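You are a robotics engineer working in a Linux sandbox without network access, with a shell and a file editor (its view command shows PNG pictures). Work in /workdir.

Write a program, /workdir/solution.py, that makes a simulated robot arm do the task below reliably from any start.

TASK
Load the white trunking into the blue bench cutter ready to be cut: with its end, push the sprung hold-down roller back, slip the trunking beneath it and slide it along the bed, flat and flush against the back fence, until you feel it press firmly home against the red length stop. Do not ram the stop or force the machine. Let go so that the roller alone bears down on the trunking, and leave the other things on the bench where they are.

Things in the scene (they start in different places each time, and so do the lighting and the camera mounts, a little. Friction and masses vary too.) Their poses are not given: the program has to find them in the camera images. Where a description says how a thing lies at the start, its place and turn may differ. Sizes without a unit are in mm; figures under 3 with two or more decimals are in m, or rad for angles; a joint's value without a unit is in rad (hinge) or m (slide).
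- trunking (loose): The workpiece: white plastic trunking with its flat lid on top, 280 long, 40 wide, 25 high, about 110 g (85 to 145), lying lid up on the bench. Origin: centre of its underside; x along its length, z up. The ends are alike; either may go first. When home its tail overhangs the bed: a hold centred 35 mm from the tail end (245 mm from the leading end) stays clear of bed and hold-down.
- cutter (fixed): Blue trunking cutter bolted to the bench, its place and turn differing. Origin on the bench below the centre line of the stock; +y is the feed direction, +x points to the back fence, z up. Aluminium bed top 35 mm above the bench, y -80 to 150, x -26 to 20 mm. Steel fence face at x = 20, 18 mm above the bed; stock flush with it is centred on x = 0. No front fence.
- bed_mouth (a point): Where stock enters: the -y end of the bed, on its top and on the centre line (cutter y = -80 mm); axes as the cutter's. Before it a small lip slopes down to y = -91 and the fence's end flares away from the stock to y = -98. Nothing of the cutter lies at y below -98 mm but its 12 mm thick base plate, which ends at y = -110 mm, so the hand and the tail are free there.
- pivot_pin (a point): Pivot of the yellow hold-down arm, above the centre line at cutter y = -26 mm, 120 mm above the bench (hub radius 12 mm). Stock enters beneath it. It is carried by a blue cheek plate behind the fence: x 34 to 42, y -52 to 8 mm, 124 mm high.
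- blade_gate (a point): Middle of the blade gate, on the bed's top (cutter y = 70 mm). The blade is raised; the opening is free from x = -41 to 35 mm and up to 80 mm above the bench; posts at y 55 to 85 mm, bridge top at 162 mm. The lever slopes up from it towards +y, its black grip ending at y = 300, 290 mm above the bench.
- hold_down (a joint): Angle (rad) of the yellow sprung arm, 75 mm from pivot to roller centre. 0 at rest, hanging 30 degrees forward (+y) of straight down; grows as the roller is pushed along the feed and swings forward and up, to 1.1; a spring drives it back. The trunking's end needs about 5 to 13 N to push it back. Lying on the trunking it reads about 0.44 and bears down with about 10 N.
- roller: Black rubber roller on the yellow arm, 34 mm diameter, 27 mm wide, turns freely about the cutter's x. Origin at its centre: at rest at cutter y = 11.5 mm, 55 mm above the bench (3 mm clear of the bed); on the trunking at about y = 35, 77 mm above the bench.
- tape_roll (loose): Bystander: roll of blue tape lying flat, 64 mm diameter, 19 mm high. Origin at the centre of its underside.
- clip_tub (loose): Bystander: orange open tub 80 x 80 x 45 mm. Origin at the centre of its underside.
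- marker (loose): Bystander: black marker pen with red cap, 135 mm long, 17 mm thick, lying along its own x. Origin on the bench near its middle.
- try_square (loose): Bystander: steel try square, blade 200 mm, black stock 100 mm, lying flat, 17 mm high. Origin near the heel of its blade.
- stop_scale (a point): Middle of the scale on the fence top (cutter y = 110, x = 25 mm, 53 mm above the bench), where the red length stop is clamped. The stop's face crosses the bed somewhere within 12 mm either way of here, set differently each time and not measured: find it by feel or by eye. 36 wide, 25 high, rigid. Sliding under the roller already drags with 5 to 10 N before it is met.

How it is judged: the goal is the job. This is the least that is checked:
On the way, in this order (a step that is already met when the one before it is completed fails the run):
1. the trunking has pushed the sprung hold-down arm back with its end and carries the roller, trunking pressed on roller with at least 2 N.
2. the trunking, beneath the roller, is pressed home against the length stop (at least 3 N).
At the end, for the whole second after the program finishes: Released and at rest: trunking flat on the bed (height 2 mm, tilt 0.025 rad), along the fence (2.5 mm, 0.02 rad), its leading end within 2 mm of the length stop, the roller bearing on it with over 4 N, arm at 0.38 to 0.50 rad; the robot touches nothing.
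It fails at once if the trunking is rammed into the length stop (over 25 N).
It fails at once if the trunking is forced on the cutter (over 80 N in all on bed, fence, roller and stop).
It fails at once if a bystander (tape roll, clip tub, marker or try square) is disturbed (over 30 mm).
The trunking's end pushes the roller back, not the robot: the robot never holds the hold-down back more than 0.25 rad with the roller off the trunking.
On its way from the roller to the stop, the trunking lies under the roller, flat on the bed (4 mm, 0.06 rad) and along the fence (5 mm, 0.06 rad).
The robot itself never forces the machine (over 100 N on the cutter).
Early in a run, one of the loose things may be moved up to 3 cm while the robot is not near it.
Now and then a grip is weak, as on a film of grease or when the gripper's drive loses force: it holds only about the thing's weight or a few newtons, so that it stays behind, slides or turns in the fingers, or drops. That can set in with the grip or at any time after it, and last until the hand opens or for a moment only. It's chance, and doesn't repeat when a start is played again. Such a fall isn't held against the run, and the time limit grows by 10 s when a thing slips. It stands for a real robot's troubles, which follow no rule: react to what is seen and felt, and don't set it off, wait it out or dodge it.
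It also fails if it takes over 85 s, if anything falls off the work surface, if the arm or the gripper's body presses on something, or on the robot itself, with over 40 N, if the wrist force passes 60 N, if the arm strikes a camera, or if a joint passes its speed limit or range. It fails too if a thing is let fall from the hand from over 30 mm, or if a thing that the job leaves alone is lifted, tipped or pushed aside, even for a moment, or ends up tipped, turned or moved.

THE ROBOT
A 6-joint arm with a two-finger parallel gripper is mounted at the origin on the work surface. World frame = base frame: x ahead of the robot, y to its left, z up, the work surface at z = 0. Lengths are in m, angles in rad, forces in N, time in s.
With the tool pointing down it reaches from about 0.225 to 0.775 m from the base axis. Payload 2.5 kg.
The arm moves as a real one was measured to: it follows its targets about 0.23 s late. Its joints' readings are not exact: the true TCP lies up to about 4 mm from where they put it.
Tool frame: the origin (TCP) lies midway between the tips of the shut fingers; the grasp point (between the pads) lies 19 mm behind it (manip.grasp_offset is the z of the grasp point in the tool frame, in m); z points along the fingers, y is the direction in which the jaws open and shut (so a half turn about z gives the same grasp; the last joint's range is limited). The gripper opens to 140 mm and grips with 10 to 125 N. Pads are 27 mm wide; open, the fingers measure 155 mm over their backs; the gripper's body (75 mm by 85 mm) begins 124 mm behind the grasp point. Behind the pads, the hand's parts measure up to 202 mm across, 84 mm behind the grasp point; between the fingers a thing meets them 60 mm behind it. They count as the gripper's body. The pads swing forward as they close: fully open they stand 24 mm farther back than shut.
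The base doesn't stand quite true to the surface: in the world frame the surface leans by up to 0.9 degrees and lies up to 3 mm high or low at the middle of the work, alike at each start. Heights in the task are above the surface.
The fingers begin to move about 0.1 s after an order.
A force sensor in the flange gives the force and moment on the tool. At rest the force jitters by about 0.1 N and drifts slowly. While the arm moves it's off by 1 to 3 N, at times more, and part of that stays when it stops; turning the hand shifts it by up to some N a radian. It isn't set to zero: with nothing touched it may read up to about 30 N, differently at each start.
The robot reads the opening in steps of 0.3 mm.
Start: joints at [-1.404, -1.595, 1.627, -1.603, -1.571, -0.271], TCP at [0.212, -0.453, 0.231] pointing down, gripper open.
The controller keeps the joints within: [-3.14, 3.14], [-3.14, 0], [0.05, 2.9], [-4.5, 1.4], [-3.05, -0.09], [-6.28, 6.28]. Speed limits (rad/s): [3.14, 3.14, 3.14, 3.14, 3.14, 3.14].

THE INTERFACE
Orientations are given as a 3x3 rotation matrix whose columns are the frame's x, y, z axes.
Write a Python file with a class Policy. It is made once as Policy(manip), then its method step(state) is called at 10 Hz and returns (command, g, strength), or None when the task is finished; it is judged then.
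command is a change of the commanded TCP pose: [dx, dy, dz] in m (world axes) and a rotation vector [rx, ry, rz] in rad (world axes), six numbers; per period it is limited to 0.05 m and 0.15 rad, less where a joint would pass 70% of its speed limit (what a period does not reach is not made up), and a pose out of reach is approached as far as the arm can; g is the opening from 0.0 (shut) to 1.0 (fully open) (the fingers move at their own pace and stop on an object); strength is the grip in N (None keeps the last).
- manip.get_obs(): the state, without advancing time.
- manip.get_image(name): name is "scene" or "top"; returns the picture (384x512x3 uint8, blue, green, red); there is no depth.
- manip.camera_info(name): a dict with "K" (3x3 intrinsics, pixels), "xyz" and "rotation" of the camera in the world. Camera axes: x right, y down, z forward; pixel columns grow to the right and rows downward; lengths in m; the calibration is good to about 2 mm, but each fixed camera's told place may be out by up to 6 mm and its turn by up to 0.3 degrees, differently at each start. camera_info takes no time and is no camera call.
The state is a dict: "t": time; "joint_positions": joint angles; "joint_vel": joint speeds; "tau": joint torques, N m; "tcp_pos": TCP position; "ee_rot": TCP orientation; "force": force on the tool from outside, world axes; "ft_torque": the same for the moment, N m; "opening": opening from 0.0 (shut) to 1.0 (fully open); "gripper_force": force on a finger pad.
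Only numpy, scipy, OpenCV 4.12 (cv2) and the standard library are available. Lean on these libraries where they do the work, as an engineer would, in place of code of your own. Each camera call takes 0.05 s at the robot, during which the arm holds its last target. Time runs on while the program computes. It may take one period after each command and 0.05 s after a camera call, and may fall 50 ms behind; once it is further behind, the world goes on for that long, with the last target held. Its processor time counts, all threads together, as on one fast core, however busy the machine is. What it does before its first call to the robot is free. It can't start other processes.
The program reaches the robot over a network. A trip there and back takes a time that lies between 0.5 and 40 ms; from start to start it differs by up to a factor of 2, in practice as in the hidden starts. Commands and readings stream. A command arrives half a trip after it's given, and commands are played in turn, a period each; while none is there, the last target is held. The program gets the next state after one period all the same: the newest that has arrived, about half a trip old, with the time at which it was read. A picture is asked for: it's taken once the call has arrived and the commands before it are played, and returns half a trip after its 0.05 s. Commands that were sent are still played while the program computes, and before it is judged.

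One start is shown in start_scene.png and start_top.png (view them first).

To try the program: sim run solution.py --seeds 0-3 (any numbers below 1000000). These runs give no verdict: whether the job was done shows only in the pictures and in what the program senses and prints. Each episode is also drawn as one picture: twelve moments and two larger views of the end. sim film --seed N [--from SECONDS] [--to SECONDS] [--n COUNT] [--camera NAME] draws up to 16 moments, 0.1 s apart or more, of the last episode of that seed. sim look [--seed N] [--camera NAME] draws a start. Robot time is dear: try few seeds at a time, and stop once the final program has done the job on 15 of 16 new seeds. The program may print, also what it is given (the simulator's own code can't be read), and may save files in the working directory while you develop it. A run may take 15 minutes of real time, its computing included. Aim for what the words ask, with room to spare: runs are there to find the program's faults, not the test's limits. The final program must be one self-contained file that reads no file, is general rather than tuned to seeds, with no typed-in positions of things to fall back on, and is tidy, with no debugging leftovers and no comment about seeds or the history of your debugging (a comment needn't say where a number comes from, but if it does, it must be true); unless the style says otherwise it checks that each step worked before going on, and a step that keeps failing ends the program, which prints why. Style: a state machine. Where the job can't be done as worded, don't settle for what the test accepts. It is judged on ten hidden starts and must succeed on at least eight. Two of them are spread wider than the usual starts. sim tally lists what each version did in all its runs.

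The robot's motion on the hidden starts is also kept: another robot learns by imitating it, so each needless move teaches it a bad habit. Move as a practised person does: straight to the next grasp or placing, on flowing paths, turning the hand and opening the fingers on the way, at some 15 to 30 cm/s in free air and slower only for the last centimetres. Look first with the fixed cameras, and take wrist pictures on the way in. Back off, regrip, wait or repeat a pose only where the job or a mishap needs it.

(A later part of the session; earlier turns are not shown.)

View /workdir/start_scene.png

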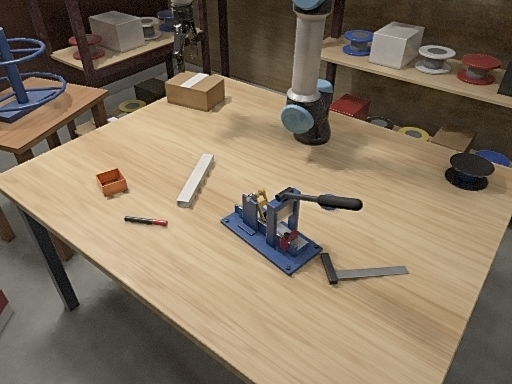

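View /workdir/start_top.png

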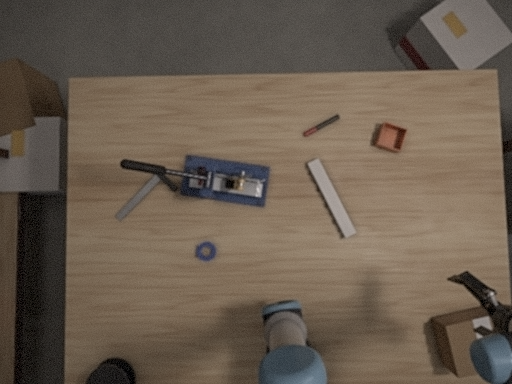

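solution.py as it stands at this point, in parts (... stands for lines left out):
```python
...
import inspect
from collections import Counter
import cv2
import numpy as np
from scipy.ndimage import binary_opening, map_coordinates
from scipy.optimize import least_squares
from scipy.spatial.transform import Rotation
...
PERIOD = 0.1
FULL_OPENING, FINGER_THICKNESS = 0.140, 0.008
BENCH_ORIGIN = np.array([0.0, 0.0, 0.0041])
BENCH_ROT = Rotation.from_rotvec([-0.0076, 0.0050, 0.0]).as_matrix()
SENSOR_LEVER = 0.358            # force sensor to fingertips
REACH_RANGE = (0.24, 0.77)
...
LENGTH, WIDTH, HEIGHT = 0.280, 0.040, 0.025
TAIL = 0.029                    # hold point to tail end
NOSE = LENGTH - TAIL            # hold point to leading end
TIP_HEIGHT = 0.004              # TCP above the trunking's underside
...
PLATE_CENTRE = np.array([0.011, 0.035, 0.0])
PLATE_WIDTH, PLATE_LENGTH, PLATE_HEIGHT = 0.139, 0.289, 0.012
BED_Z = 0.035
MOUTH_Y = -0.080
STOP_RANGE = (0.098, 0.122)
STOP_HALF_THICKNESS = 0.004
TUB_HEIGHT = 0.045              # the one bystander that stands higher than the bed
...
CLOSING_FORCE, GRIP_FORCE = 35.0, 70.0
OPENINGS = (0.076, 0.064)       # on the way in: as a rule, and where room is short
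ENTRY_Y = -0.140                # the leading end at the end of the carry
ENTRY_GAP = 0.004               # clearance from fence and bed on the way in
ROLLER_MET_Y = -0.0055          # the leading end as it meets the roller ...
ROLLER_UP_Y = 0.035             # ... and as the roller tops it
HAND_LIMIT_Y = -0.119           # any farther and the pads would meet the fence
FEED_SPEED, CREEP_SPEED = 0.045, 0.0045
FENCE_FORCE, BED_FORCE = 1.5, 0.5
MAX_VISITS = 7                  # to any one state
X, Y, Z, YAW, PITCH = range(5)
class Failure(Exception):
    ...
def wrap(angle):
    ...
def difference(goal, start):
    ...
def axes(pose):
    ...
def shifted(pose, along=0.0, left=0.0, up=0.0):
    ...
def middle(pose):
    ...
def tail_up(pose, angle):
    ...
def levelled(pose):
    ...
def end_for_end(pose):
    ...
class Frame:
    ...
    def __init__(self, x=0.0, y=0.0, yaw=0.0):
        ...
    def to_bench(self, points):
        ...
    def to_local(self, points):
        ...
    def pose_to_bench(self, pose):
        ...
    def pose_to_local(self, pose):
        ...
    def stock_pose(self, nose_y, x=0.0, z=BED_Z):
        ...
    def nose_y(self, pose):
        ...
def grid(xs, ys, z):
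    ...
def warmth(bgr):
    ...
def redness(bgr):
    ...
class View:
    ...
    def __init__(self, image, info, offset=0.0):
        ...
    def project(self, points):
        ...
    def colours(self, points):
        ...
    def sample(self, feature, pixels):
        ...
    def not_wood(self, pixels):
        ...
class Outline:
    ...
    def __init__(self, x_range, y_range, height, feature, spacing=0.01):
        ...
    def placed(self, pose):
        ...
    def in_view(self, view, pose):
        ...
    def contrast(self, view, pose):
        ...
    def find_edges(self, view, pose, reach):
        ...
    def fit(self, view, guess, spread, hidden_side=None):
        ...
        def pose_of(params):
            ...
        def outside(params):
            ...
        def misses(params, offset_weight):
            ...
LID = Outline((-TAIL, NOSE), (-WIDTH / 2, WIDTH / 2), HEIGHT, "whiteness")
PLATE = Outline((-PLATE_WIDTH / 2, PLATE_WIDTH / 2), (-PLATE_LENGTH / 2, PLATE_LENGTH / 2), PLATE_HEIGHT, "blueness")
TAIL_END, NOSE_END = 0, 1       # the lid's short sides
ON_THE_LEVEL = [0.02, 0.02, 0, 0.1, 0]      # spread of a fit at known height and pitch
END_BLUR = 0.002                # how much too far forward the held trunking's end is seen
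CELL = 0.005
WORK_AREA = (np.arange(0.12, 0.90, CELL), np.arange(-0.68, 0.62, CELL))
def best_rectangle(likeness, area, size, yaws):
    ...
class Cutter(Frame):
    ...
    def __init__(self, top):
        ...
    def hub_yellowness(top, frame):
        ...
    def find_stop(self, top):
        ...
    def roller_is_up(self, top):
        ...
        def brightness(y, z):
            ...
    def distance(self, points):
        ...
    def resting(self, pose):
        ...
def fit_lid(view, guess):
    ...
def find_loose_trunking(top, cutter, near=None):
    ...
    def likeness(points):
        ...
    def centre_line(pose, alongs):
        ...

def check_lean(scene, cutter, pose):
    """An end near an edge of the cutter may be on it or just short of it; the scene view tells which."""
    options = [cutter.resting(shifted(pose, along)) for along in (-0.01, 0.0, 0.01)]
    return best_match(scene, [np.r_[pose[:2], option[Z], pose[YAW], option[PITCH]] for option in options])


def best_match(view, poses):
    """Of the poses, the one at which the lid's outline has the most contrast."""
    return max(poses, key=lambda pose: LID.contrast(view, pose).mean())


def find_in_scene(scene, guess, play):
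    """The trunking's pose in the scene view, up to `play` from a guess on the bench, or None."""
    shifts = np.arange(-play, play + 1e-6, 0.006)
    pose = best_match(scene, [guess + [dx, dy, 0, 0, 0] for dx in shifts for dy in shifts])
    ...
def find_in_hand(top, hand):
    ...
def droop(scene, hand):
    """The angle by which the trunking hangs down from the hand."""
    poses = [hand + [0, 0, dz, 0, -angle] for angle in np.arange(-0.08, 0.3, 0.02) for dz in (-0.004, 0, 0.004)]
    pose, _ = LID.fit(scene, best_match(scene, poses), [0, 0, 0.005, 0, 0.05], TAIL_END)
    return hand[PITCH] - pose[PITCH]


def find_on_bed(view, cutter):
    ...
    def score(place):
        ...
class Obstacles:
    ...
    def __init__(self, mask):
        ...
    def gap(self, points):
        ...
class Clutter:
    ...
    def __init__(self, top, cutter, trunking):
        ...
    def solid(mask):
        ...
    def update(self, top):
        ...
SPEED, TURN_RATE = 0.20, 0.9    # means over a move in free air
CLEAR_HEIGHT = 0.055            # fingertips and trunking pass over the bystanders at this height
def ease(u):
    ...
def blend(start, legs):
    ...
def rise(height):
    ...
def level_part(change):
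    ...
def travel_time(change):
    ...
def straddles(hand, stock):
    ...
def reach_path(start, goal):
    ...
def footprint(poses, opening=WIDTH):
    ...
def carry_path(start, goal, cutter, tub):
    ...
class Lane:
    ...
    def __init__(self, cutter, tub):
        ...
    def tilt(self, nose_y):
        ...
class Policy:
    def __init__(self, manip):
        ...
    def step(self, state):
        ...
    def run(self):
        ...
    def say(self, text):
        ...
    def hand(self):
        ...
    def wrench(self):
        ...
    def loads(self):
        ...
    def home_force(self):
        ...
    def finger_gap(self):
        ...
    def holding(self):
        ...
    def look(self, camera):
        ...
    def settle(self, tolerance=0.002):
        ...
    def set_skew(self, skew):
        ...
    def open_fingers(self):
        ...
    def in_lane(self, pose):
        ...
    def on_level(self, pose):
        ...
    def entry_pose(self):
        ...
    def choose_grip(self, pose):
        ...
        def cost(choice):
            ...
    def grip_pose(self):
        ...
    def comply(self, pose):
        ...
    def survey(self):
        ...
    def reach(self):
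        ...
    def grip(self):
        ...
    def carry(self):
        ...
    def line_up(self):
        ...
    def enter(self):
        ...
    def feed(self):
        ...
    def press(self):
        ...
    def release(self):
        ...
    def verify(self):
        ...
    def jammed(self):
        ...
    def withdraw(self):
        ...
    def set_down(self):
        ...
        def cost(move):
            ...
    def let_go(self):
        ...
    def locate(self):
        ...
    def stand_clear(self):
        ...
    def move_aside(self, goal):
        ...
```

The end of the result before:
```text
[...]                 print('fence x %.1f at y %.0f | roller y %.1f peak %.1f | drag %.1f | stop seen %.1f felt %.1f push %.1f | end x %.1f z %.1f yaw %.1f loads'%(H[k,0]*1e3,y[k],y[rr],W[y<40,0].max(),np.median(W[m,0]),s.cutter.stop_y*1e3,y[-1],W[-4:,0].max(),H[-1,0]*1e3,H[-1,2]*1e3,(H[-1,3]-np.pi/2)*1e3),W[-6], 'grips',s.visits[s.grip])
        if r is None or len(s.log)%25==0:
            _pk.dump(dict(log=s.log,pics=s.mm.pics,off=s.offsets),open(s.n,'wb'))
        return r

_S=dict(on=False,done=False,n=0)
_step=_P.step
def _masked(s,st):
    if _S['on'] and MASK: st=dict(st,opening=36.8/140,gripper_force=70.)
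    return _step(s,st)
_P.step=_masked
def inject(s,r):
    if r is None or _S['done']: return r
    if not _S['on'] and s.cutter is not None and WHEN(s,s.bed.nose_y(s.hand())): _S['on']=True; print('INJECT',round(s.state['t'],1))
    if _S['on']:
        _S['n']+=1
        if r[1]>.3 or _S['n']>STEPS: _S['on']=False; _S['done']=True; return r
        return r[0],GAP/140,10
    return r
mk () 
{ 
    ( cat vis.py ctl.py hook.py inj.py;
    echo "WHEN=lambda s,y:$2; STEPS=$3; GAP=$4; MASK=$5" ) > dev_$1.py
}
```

```bash
cd /workdir && cat > t9.py <<'E'
import pickle,glob
exec(open('vis.py').read())
np.set_printoptions(precision=3,suppress=True,linewidth=200)
def droop2(scene, hand):
    towards = (scene.position - hand[:3]) @ axes(hand)[:, Y]
    near = 3 if towards > 0 else 2
    keep = (LID.sides != near) & (LID.sides != TAIL_END)
    poses = [hand + [0, 0, dz, 0, -angle] for angle in np.arange(-0.08, 0.3, 0.02) for dz in (-0.004, 0, 0.004)]
    guess = max(poses, key=lambda p: LID.contrast(scene, p)[keep].mean())
    pose, _ = LID.fit(scene, guess, [0, 0, 0.005, 0, 0.05], near)
    return hand[PITCH] - pose[PITCH]
def droop3(scene, hand):
    towards = (scene.position - hand[:3]) @ axes(hand)[:, Y]
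    near = 3 if towards > 0 else 2
    w = np.where(LID.sides == near,0.4,1)
    poses = [hand + [0, 0, dz, 0, -angle] for angle in np.arange(-0.08, 0.3, 0.02) for dz in (-0.004, 0, 0.004)]
    guess = max(poses, key=lambda p: LID.contrast(scene, p)@w)
    pose, _ = LID.fit(scene, guess, [0, 0, 0.005, 0, 0.05], TAIL_END)
    return hand[PITCH] - pose[PITCH]
for f in sorted(glob.glob('logs/run*'))[5:]:
    d=pickle.load(open(f,'rb')); P=d['pics']; top=View(P[0][1],P[0][2]); c=Cutter(top); p=find_loose_trunking(top,c)
    o=find_in_scene(View(P[1][1],P[1][2]),p,.018); off=middle(o)-middle(p)
    if len(P)<6: continue
    s=f[-11:-4]
    prev={round(b[0]['t'],3):a[3] for a,b in zip(d['log'],d['log'][1:])}
    for k,(n,im,ci,h,_,t) in enumerate(P):
        if prev.get(round(t,3))=='line_up' and n=='top':
            q=find_in_hand(View(im,ci),h); v=View(P[k+1][1],P[k+1][2],off)
            s+=' | None' if q is None else ' | LU %s'%np.array([g(v,q) for g in(droop,droop2,droop3)])
        if prev.get(round(t,3))=='carry' and n=='scene': v=View(im,ci,off); s+=' | lift %s'%np.array([g(v,h) for g in(droop,droop2,droop3)])
    print(s)
print(v.position)
E
python3 t9.py
```

```text
3278302 | lift [-0.007 -0.008 -0.006] | LU [-0.013 -0.015 -0.013]
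6640895 | lift [0.015 0.017 0.015] | LU [-0.002  0.002 -0.002]
4676828 | lift [-0.    -0.005 -0.   ] | LU [0.002 0.001 0.002] | lift [-0.005 -0.007 -0.005] | LU [ 0.001 -0.004  0.001]
5441215 | lift [-0.053 -0.037 -0.053] | LU [0.002 0.008 0.002]
6195725 | lift [-0.002  0.002 -0.002] | LU [-0.005 -0.014 -0.005]
6638437 | lift [0.012 0.011 0.012] | LU [0.011 0.01  0.011]
5177153 | lift [-0.018 -0.015 -0.018] | LU [0.006 0.007 0.006]
4097181 | lift [0.017 0.01  0.017] | LU [0.005 0.08  0.005]
9447950 | lift [-0.047 -0.052 -0.047] | LU [0.    0.003 0.   ]
1007856 | lift [ 0.006 -0.011  0.006] | LU [-0.008 -0.012 -0.008]
1928000 | lift [0.008 0.004 0.008] | LU [0.004 0.022 0.004]
3736952 | lift [0.016 0.009 0.016] | LU [0.006 0.036 0.006]
7883286 | lift [0.012 0.011 0.012] | LU [0.009 0.008 0.009] | lift [0.018 0.015 0.018] | LU [0.011 0.009 0.011]
8551395 | lift [-0.063 -0.043 -0.063] | lift [-0.015 -0.017 -0.015] | LU [-0.001  0.006 -0.001]
2816169 | lift [0.173 0.137 0.173] | lift [-0.021 -0.023 -0.017] | LU [0.002 0.004 0.002]
1509888 | lift [0.016 0.009 0.016] | LU [0.003 0.029 0.003] | lift [ 0.007 -0.007  0.007] | LU [-0.001 -0.031 -0.   ] | lift [0.014 0.001 0.014] | LU [-0.005 -0.009 -0.005]
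6892253 | lift [0.012 0.011 0.012] | LU [0.009 0.009 0.009] | lift [0.062 0.056 0.062] | LU [0.053 0.05  0.053] | lift [0.02  0.019 0.02 ] | LU [0.01  0.008 0.01 ]
3923872 | lift [-0.004 -0.002 -0.004] | LU [-0.009 -0.005 -0.009]
3606600 | lift [0.01  0.017 0.01 ] | LU [0.176 0.178 0.176] | lift [0.006 0.011 0.006] | LU [0.089 0.091 0.089] | lift [0.005 0.011 0.005] | LU [0.003 0.007 0.003]
4040068 | lift [-0.004 -0.    -0.004] | LU [0.009 0.01  0.009]
6810683 | lift [0.007 0.006 0.007] | LU [ 0.    -0.001  0.   ]
4051031 | lift [0.009 0.024 0.009] | LU [-0.002  0.001 -0.002]
6661349 | lift [0.021 0.024 0.021] | LU [0.009 0.004 0.009]
1543257 | lift [ 0.006 -0.012  0.006] | LU [-0.007 -0.005 -0.007]
2875115 | lift [-0.022 -0.023 -0.022] | LU [0.001 0.004 0.001]
6033348 | lift [-0.006  0.005 -0.006] | LU [0.011 0.014 0.011]
0580452 | lift [-0.017 -0.013 -0.017] | LU [-0.004  0.003 -0.004]
9108121 | lift [0.018 0.023 0.019] | lift [-0.042 -0.022 -0.042] | LU [0.    0.004 0.   ]
5053998 | lift [0.022 0.014 0.022] | LU [ 0.003 -0.005  0.003]
6080018 | lift [-0.025 -0.012 -0.025] | LU [ 0.105 -0.001 -0.004] | lift [0.001 0.006 0.002] | LU [-0.005  0.002 -0.005]
5250136 | lift [0.003 0.008 0.003] | LU [-0.     0.006 -0.   ]
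[1.291 0.685 0.837]
```

```bash
cd /workdir && python3 - <<'E'
s=open('vis.py').read()
def rep(a,b):
    global s
    assert s.count(a)==1,a
    s=s.replace(a,b)
rep('''def best_match(view, poses):
    """Of the poses, the one at which the lid's outline has the most contrast."""
    return max(poses, key=lambda pose: LID.contrast(view, pose).mean())
''','''def best_match(view, poses, weights=None):
    """Of the poses, the one at which the lid's outline has the most contrast."""
    return max(poses, key=lambda pose: np.average(LID.contrast(view, pose), weights=weights))
''')
rep('''    pose, _ = LID.fit(scene, best_match(scene, poses), [0, 0, 0.005, 0, 0.05], TAIL_END)
''','''    # The wall that faces the camera can be as white as the lid, so the lid's edge on that side counts for less.
    facing = LID.normals[:, Y] * ((scene.position - hand[:3]) @ axes(hand)[:, Y]) > 0
    guess = best_match(scene, poses, np.where(facing, 0.4, 1.0))
    pose, _ = LID.fit(scene, guess, [0, 0, 0.005, 0, 0.05], TAIL_END)
''')
open('vis.py','w').write(s)
E
cat vis.py ctl.py > solution.py; python3 t9.py | grep -E "6080018|2816169|6892253|3606600"; awk 'length>120' solution.py; sim run solution.py --seeds 300-307 2>&1 | tee final2.txt | grep -vE "s  (survey|reach|grip|carry|line_up|enter|feed|press|release|verify)$"
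```

```text
2816169 | lift [0.173 0.137 0.173] | lift [-0.017 -0.023 -0.017] | LU [0.002 0.004 0.002]
6892253 | lift [0.012 0.011 0.012] | LU [0.009 0.009 0.009] | lift [0.062 0.056 0.062] | LU [0.053 0.05  0.053] | lift [0.02  0.019 0.02 ] | LU [0.01  0.008 0.01 ]
3606600 | lift [0.01  0.017 0.01 ] | LU [0.176 0.178 0.176] | lift [0.006 0.011 0.006] | LU [0.089 0.091 0.089] | lift [0.005 0.011 0.005] | LU [0.003 0.007 0.003]
6080018 | lift [-0.025 -0.012 -0.025] | LU [-0.004 -0.001 -0.004] | lift [0.002 0.006 0.002] | LU [-0.005  0.002 -0.005]
seed 300: ran (18.22 s, 0.2 s of it while the program computed)
  peaks (forces smoothed over 0.04 s; joint_speed as a share of its limit): {'wrist_N': 14.46, 'joint_speed': 0.33}
  printed:
     15.7 s  home at y = 117 mm (seen at 117): push 14.1 N, drag 5.8 N, fence 2.9 N, bed -0.1 N
     16.8 s  the trunking is loaded
seed 301: ran (16.62 s, 0.12 s of it while the program computed)
  peaks (forces smoothed over 0.04 s; joint_speed as a share of its limit): {'wrist_N': 15.95, 'joint_speed': 0.57}
  printed:
     14.1 s  home at y = 119 mm (seen at 121): push 15.0 N, drag 4.6 N, fence 2.2 N, bed -0.6 N
     15.2 s  the trunking is loaded
seed 302: ran (16.26 s, 0.15 s of it while the program computed)
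  peaks (forces smoothed over 0.04 s; joint_speed as a share of its limit): {'wrist_N': 15.81, 'joint_speed': 0.51}
  printed:
     13.7 s  home at y = 104 mm (seen at 104): push 15.4 N, drag 6.2 N, fence 2.4 N, bed -0.0 N
     14.8 s  the trunking is loaded
seed 303: ran (15.97 s, 0.11 s of it while the program computed)
  peaks (forces smoothed over 0.04 s; joint_speed as a share of its limit): {'wrist_N': 15.36, 'joint_speed': 0.56}
  printed:
     13.4 s  home at y = 118 mm (seen at 117): push 15.0 N, drag 6.2 N, fence 3.9 N, bed 1.4 N
     14.5 s  the trunking is loaded
seed 304: ran (15.83 s, 0.11 s of it while the program computed)
  peaks (forces smoothed over 0.04 s; joint_speed as a share of its limit): {'wrist_N': 15.31, 'joint_speed': 0.24}
  printed:
     13.3 s  home at y = 105 mm (seen at 102): push 14.6 N, drag 5.5 N, fence 2.5 N, bed 0.1 N
     14.4 s  the trunking is loaded
seed 305: ran (16.42 s, 0.1 s of it while the program computed)
  peaks (forces smoothed over 0.04 s; joint_speed as a share of its limit): {'wrist_N': 19.29, 'joint_speed': 0.39}
  printed:
     13.9 s  home at y = 101 mm (seen at 103): push 16.0 N, drag 6.6 N, fence 2.7 N, bed -1.2 N
     15.0 s  the trunking is loaded
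seed 306: ran (18.31 s, 0.15 s of it while the program computed)
  peaks (forces smoothed over 0.04 s; joint_speed as a share of its limit): {'wrist_N': 14.42, 'joint_speed': 0.53}
  printed:
      3.7 s  the trunking slipped in the carry
      3.7 s  set_down
      4.7 s  let_go
      5.2 s  locate
     15.7 s  home at y = 110 mm (seen at 110): push 15.2 N, drag 6.7 N, fence 2.6 N, bed -0.7 N
     16.8 s  the trunking is loaded
seed 307: ran (15.1 s, 0.18 s of it while the program computed)
  peaks (forces smoothed over 0.04 s; joint_speed as a share of its limit): {'wrist_N': 14.81, 'joint_speed': 0.24}
  printed:
     12.6 s  home at y = 101 mm (seen at 106): push 13.7 N, drag 7.3 N, fence 1.7 N, bed -0.7 N
     13.7 s  the trunking is loaded
seed 300 drawn, picture: /workdir/pics/film_82_300.png
seed 301 drawn, picture: /workdir/pics/film_82_301.png
seed 302 drawn, picture: /workdir/pics/film_82_302.png
seed 303 drawn, picture: /workdir/pics/film_82_303.png
seed 304 drawn, picture: /workdir/pics/film_82_304.png
seed 305 drawn, picture: /workdir/pics/film_82_305.png
seed 306 drawn, picture: /workdir/pics/film_82_306.png
seed 307 drawn, picture: /workdir/pics/film_82_307.png
8 run
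```

```bash
cd /workdir && sim run solution.py --seeds 308-315 2>&1 | tee -a final2.txt | grep -vE "s  (survey|reach|grip|carry|line_up|enter|feed|press|release|verify)$"
```

View /workdir/pics/film_82_306.png

```text
seed 308: ran (15.62 s, 0.1 s of it while the program computed)
  peaks (forces smoothed over 0.04 s; joint_speed as a share of its limit): {'wrist_N': 15.44, 'joint_speed': 0.33}
  printed:
     13.1 s  home at y = 107 mm (seen at 104): push 16.1 N, drag 8.8 N, fence 2.7 N, bed -0.8 N
     14.2 s  the trunking is loaded
seed 309: ran (14.97 s, 0.08 s of it while the program computed)
  peaks (forces smoothed over 0.04 s; joint_speed as a share of its limit): {'wrist_N': 15.86, 'joint_speed': 0.38}
  printed:
     12.4 s  home at y = 108 mm (seen at 106): push 15.0 N, drag 7.5 N, fence 2.3 N, bed -1.2 N
     13.5 s  the trunking is loaded
seed 310: ran (19.07 s, 0.14 s of it while the program computed)
  peaks (forces smoothed over 0.04 s; joint_speed as a share of its limit): {'wrist_N': 15.71, 'joint_speed': 0.27}
  printed:
      3.6 s  the trunking slipped in the carry
      3.6 s  set_down
      4.0 s  let_go
      4.5 s  locate
     16.5 s  home at y = 119 mm (seen at 120): push 15.1 N, drag 6.8 N, fence 3.6 N, bed 2.0 N
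     17.6 s  the trunking is loaded
seed 311: ran (16.03 s, 0.17 s of it while the program computed)
  peaks (forces smoothed over 0.04 s; joint_speed as a share of its limit): {'wrist_N': 15.52, 'joint_speed': 0.58}
  printed:
     13.5 s  home at y = 103 mm (seen at 101): push 15.4 N, drag 5.8 N, fence 2.9 N, bed 0.3 N
     14.6 s  the trunking is loaded
seed 312: ran (16.9 s, 0.12 s of it while the program computed)
  peaks (forces smoothed over 0.04 s; joint_speed as a share of its limit): {'wrist_N': 15.99, 'joint_speed': 0.35}
  printed:
     14.3 s  home at y = 111 mm (seen at 114): push 14.6 N, drag 4.7 N, fence 2.9 N, bed 0.5 N
     15.4 s  the trunking is loaded
seed 313: ran (18.85 s, 0.11 s of it while the program computed)
  peaks (forces smoothed over 0.04 s; joint_speed as a share of its limit): {'wrist_N': 16.13, 'joint_speed': 0.31}
  printed:
      4.1 s  the trunking slipped in the carry
      4.1 s  set_down
      4.5 s  let_go
      5.0 s  locate
     16.3 s  home at y = 112 mm (seen at 115): push 15.1 N, drag 6.1 N, fence 3.1 N, bed 1.7 N
     17.4 s  the trunking is loaded
seed 314: ran (15.46 s, 0.11 s of it while the program computed)
  peaks (forces smoothed over 0.04 s; joint_speed as a share of its limit): {'wrist_N': 15.42, 'joint_speed': 0.33}
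  printed:
     12.9 s  home at y = 104 mm (seen at 103): push 15.0 N, drag 6.9 N, fence 2.4 N, bed -1.4 N
     14.0 s  the trunking is loaded
seed 315: ran (16.64 s, 0.21 s of it while the program computed)
  peaks (forces smoothed over 0.04 s; joint_speed as a share of its limit): {'wrist_N': 15.34, 'joint_speed': 0.26}
  printed:
     14.1 s  home at y = 122 mm (seen at 122): push 14.9 N, drag 7.1 N, fence 3.0 N, bed 0.4 N
     15.2 s  the trunking is loaded
seed 308 drawn, picture: /workdir/pics/film_90_308.png
seed 309 drawn, picture: /workdir/pics/film_90_309.png
seed 310 drawn, picture: /workdir/pics/film_90_310.png
seed 311 drawn, picture: /workdir/pics/film_90_311.png
seed 312 drawn, picture: /workdir/pics/film_90_312.png
seed 313 drawn, picture: /workdir/pics/film_90_313.png
seed 314 drawn, picture: /workdir/pics/film_90_314.png
seed 315 drawn, picture: /workdir/pics/film_90_315.png
8 run
```

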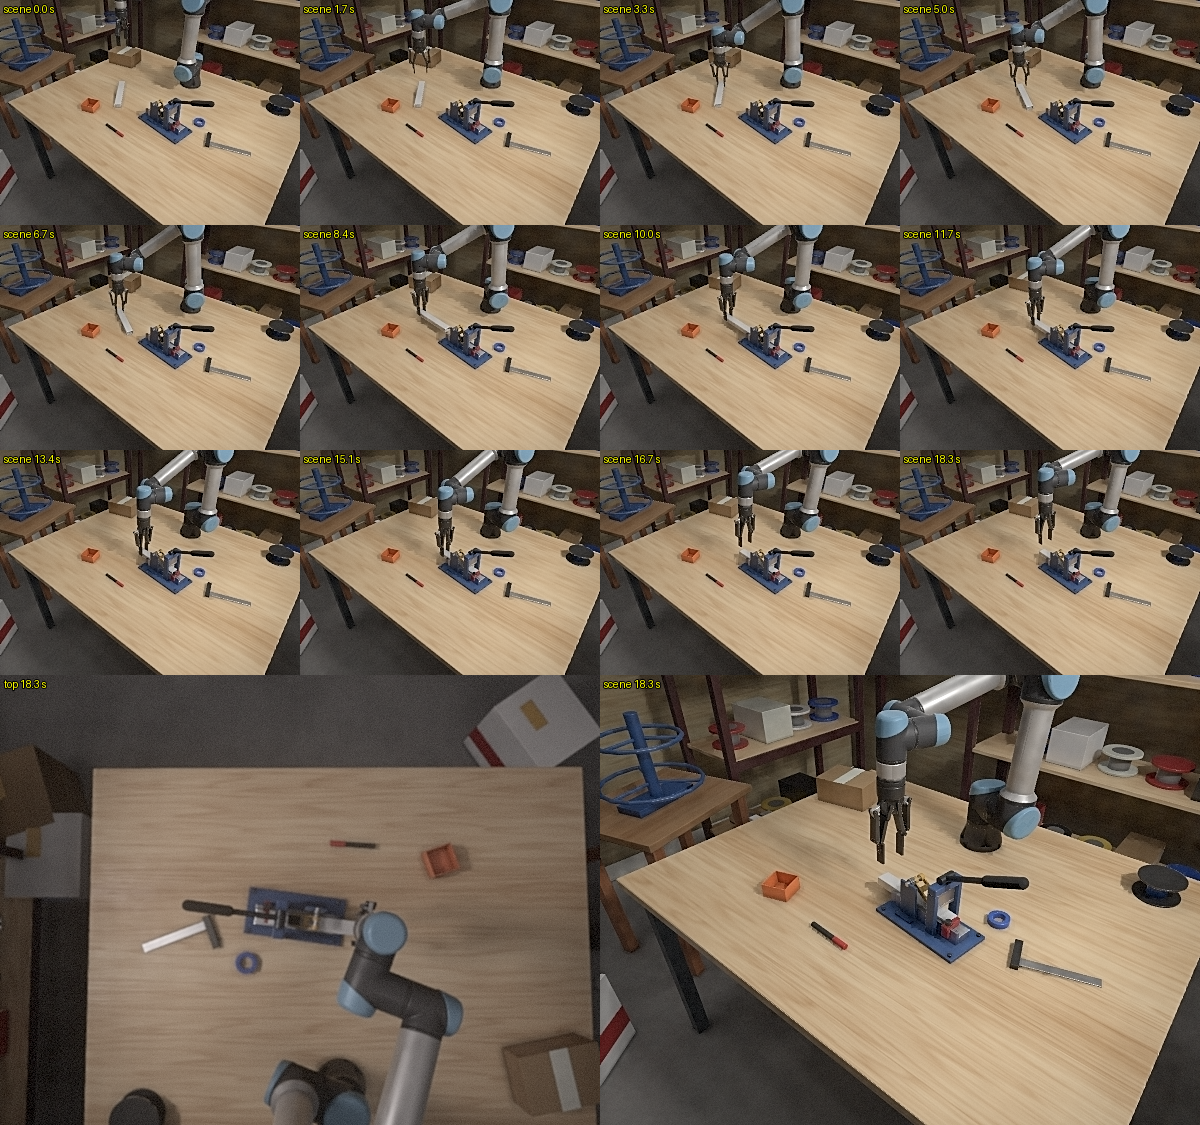

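```bash
cd /workdir && python3 - <<'E'
import cv2,glob,numpy as np
T=[]
for s in range(300,316):
    im=cv2.imread(glob.glob(f'pics/film_*_{s}.png')[0])
    a=im[0:225,0:300]; b=im[450:675,900:1200]
    d=np.clip(cv2.absdiff(a,b).astype(int)*2,0,255).astype(np.uint8)[40:200,30:290]
    e=im[675:,600:][130:330,200:460]
    t=np.vstack([d,e]).copy(); cv2.putText(t,str(s),(3,14),0,.5,(0,255,255),1); T.append(t)
T+= [np.zeros_like(T[0])]*2
cv2.imwrite('z1.png',np.vstack([np.hstack(T[i:i+6]) for i in (0,6,12)]))
E
for s in 306 310 313; do sim film --seed $s --from 2.9 --to 5.1 --n 12 --camera scene; done; sim tally | tail -15
```

View /workdir/z1.png

```text
picture: /workdir/pics/part_3_306.png
picture: /workdir/pics/part_4_310.png
picture: /workdir/pics/part_5_313.png
versions 1-11: 40 runs
version 12, dev_A.py: 1 runs, on seeds 5; peak wrist force 15 N, highest fall 1 mm, largest shift of a thing to be left alone 0 mm
version 13, dev_B.py: 1 runs, on seeds 6; peak wrist force 15 N, highest fall 22 mm, largest shift of a thing to be left alone 0 mm
version 14, dev_I.py: 1 runs, on seeds 8; peak wrist force 16 N, highest fall 9 mm, largest shift of a thing to be left alone 0 mm
version 15, dev_C.py: 1 runs, on seeds 7; peak wrist force 15 N, highest fall 6 mm, largest shift of a thing to be left alone 0 mm
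version 16, dev_H.py: 1 runs, on seeds 13; peak wrist force 16 N, highest fall 0 mm, largest shift of a thing to be left alone 0 mm
version 17, dev_F.py: 1 runs, on seeds 14; peak wrist force 15 N, highest fall 0 mm, largest shift of a thing to be left alone 0 mm
version 18, dev_M.py: 1 runs, on seeds 15; peak wrist force 35 N, highest fall 2 mm, largest shift of a thing to be left alone 0 mm
version 19, dev_L.py: 1 runs, on seeds 3; peak wrist force 17 N, highest fall 6 mm, largest shift of a thing to be left alone 0 mm
version 20, dev.py: 8 runs, on seeds 100-107; peak wrist force 17 N, highest fall 6 mm, largest shift of a thing to be left alone 0 mm
version 21, solution.py: 16 runs, on seeds 200-215; peak wrist force 18 N, highest fall 10 mm, largest shift of a thing to be left alone 0 mm
version 22, dev.py: 2 runs, on seeds 205,209; peak wrist force 18 N, highest fall 12 mm, largest shift of a thing to be left alone 0 mm
version 23, solution.py as it stands: 16 runs, on seeds 300-315; peak wrist force 19 N, highest fall 12 mm, largest shift of a thing to be left alone 0 mm
```

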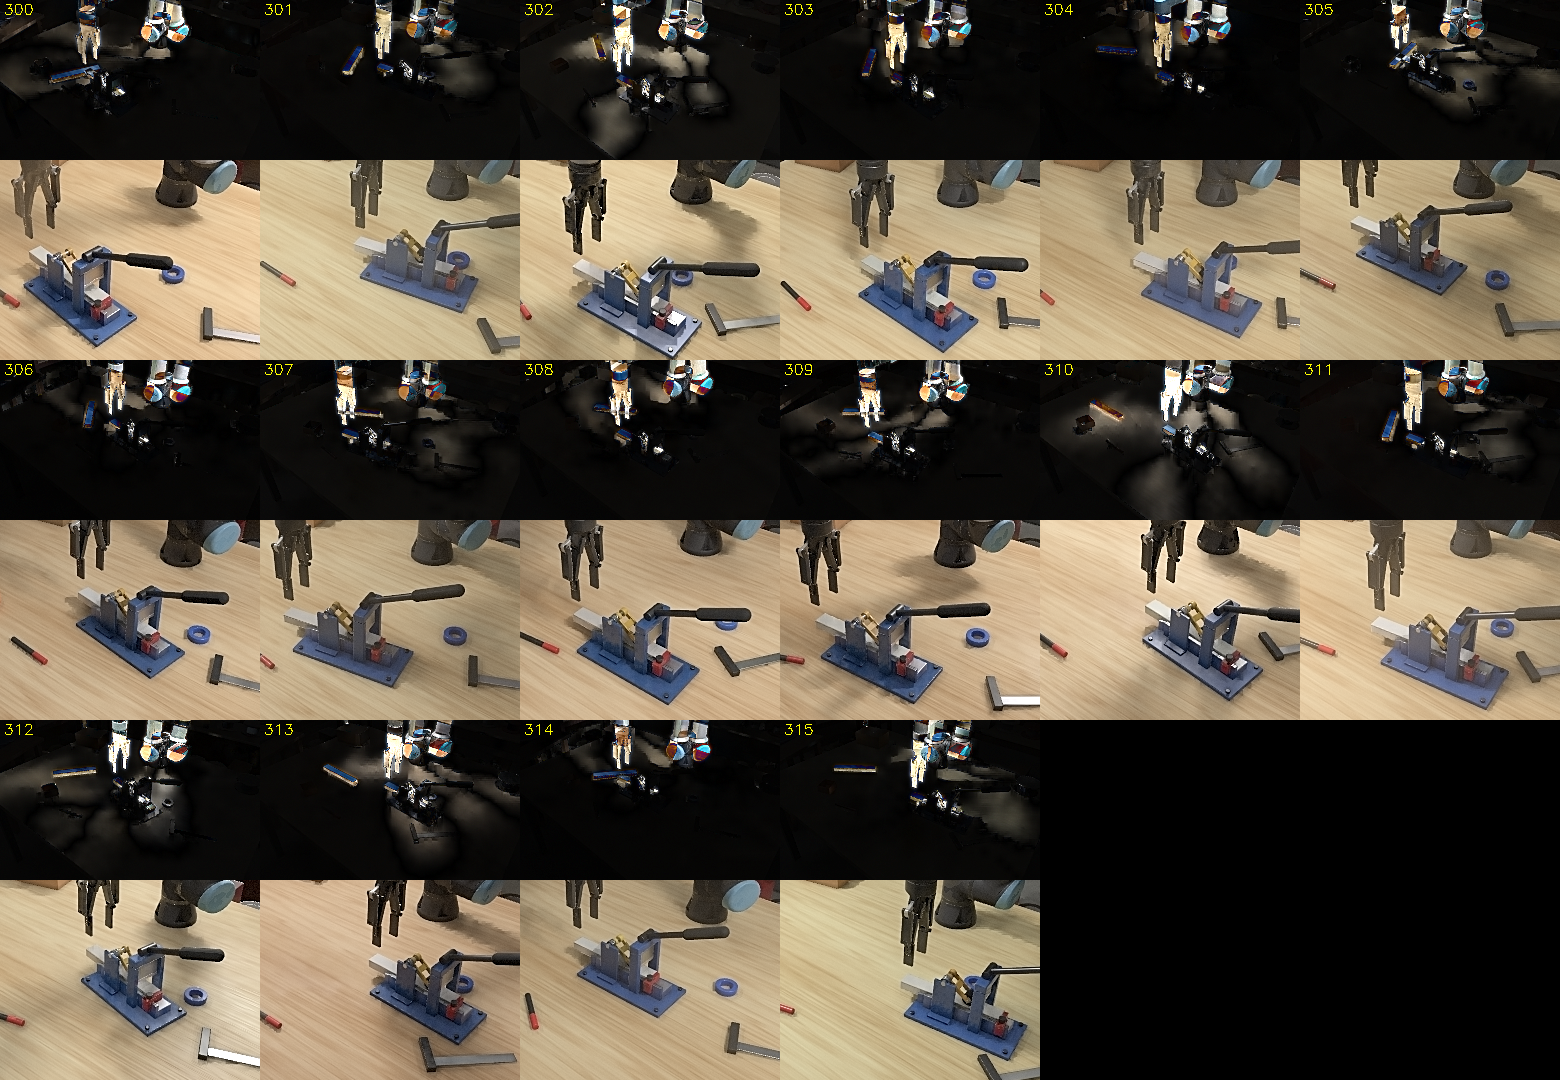

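```bash
cd /workdir && python3 - <<'E'
import cv2,numpy as np
R=[]
for f in ('part_3_306','part_4_310','part_5_313'):
    im=cv2.imread(f'pics/{f}.png'); print(im.shape)
    h,w=im.shape[0]//3,im.shape[1]//4
    tiles=[im[i*h:(i+1)*h,j*w:(j+1)*w] for i in range(3) for j in range(4)]
    R.append(np.hstack([cv2.resize(tiles[k][int(.18*h):int(.58*h),int(.25*w):int(.55*w)],(280,280),interpolation=cv2.INTER_CUBIC) for k in (1,3,4,5,6,7)]))
cv2.imwrite('z1.png',np.vstack(R))
E
sim tally --help 2>&1 | head; python3 -m pyflakes solution.py 2>&1 | head; grep -n "print\|open(\|seed" solution.py; wc -l solution.py
```

View /workdir/z1.png

```text
(675, 1200, 3)
(675, 1200, 3)
(675, 1200, 3)
usage: sim tally [-h] [program]

positional arguments:
  program

options:
  -h, --help  show this help message and exit
546:def footprint(poses, opening=WIDTH):
566:        points, _ = footprint(blend(start, legs))
582:        points, along = footprint([cutter.stock_pose(y, x) for y in self.ys for x in (-ENTRY_GAP, 0.0)])
650:        print(f"{self.state['t']:5.1f} s  {text}")
835:                return self.withdraw if self.cutter.distance(footprint(hand)[0]).min() < 0 else self.set_down
970:            points, _ = footprint(self.target + move, OPENINGS[0])
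976:        delay = 0.7 if self.clutter.tub.gap(footprint(self.target)[0]).min() < 0.015 else 0.0
1015 solution.py
```

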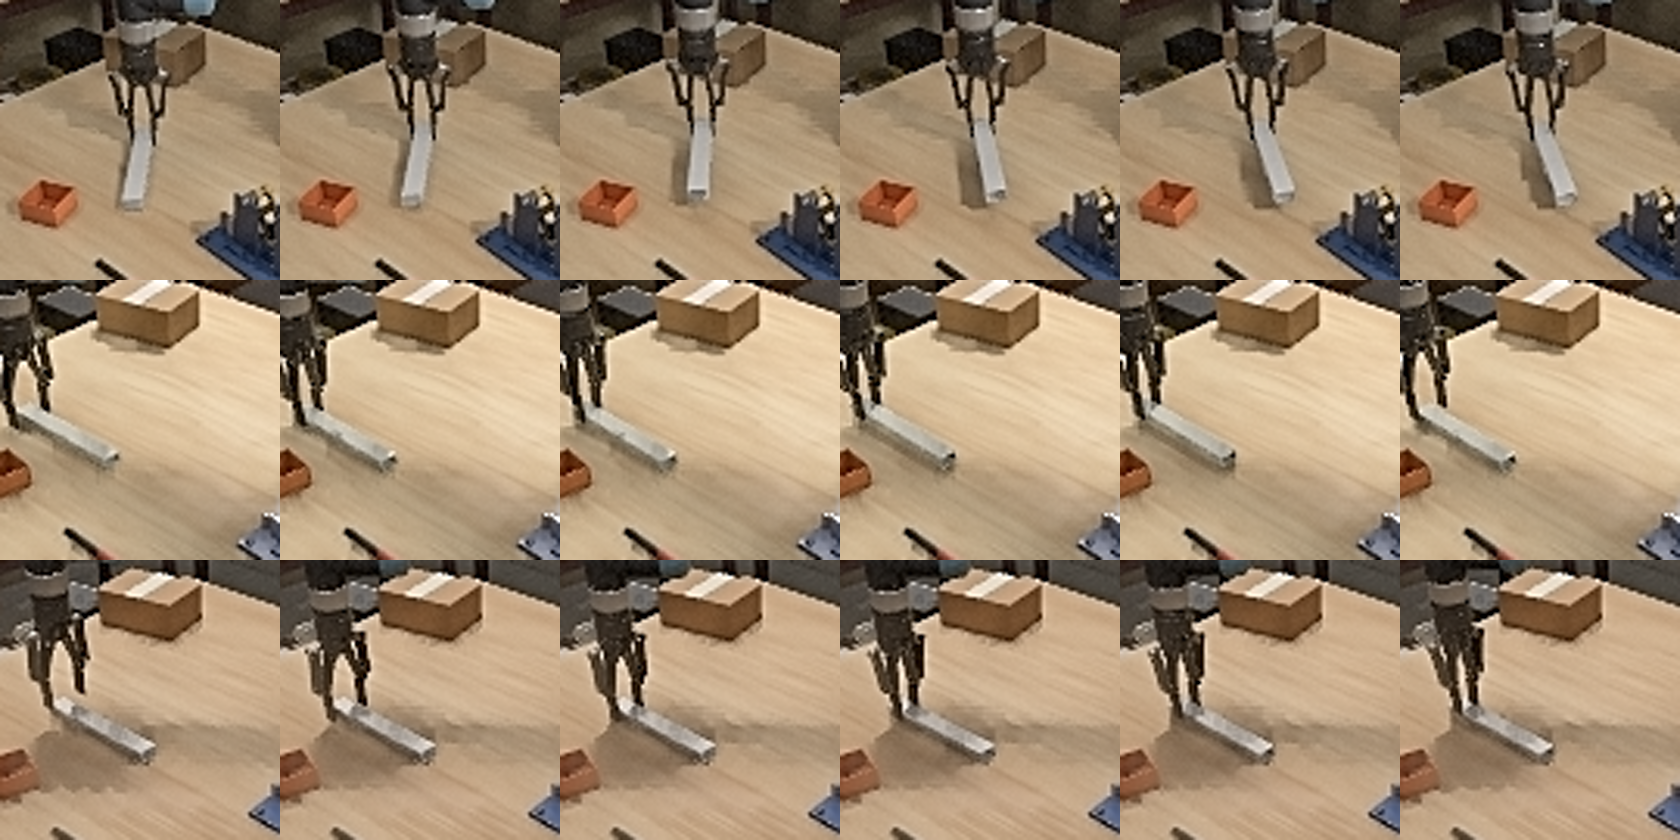

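```bash
cd /workdir && sim tally solution.py; sim tally dev.py | head -20
```

```text
versions 1-11: 40 runs
version 12, dev_A.py: 1 runs, on seeds 5; peak wrist force 15 N, highest fall 1 mm, largest shift of a thing to be left alone 0 mm
version 13, dev_B.py: 1 runs, on seeds 6; peak wrist force 15 N, highest fall 22 mm, largest shift of a thing to be left alone 0 mm
version 14, dev_I.py: 1 runs, on seeds 8; peak wrist force 16 N, highest fall 9 mm, largest shift of a thing to be left alone 0 mm
version 15, dev_C.py: 1 runs, on seeds 7; peak wrist force 15 N, highest fall 6 mm, largest shift of a thing to be left alone 0 mm
version 16, dev_H.py: 1 runs, on seeds 13; peak wrist force 16 N, highest fall 0 mm, largest shift of a thing to be left alone 0 mm
version 17, dev_F.py: 1 runs, on seeds 14; peak wrist force 15 N, highest fall 0 mm, largest shift of a thing to be left alone 0 mm
version 18, dev_M.py: 1 runs, on seeds 15; peak wrist force 35 N, highest fall 2 mm, largest shift of a thing to be left alone 0 mm
version 19, dev_L.py: 1 runs, on seeds 3; peak wrist force 17 N, highest fall 6 mm, largest shift of a thing to be left alone 0 mm
version 20, dev.py: 8 runs, on seeds 100-107; peak wrist force 17 N, highest fall 6 mm, largest shift of a thing to be left alone 0 mm
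version 21, solution.py: 16 runs, on seeds 200-215; peak wrist force 18 N, highest fall 10 mm, largest shift of a thing to be left alone 0 mm
version 22, dev.py: 2 runs, on seeds 205,209; peak wrist force 18 N, highest fall 12 mm, largest shift of a thing to be left alone 0 mm
version 23, solution.py as it stands: 16 runs, on seeds 300-315; peak wrist force 19 N, highest fall 12 mm, largest shift of a thing to be left alone 0 mm
versions 1-11: 40 runs
version 12, dev_A.py: 1 runs, on seeds 5; peak wrist force 15 N, highest fall 1 mm, largest shift of a thing to be left alone 0 mm
version 13, dev_B.py: 1 runs, on seeds 6; peak wrist force 15 N, highest fall 22 mm, largest shift of a thing to be left alone 0 mm
version 14, dev_I.py: 1 runs, on seeds 8; peak wrist force 16 N, highest fall 9 mm, largest shift of a thing to be left alone 0 mm
version 15, dev_C.py: 1 runs, on seeds 7; peak wrist force 15 N, highest fall 6 mm, largest shift of a thing to be left alone 0 mm
version 16, dev_H.py: 1 runs, on seeds 13; peak wrist force 16 N, highest fall 0 mm, largest shift of a thing to be left alone 0 mm
version 17, dev_F.py: 1 runs, on seeds 14; peak wrist force 15 N, highest fall 0 mm, largest shift of a thing to be left alone 0 mm
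version 18, dev_M.py: 1 runs, on seeds 15; peak wrist force 35 N, highest fall 2 mm, largest shift of a thing to be left alone 0 mm
version 19, dev_L.py: 1 runs, on seeds 3; peak wrist force 17 N, highest fall 6 mm, largest shift of a thing to be left alone 0 mm
version 20, dev.py: 8 runs, on seeds 100-107; peak wrist force 17 N, highest fall 6 mm, largest shift of a thing to be left alone 0 mm
version 21, solution.py: 16 runs, on seeds 200-215; peak wrist force 18 N, highest fall 10 mm, largest shift of a thing to be left alone 0 mm
version 22, dev.py as it stands: 2 runs, on seeds 205,209; peak wrist force 18 N, highest fall 12 mm, largest shift of a thing to be left alone 0 mm
version 23, solution.py: 16 runs, on seeds 300-315; peak wrist force 19 N, highest fall 12 mm, largest shift of a thing to be left alone 0 mm
```

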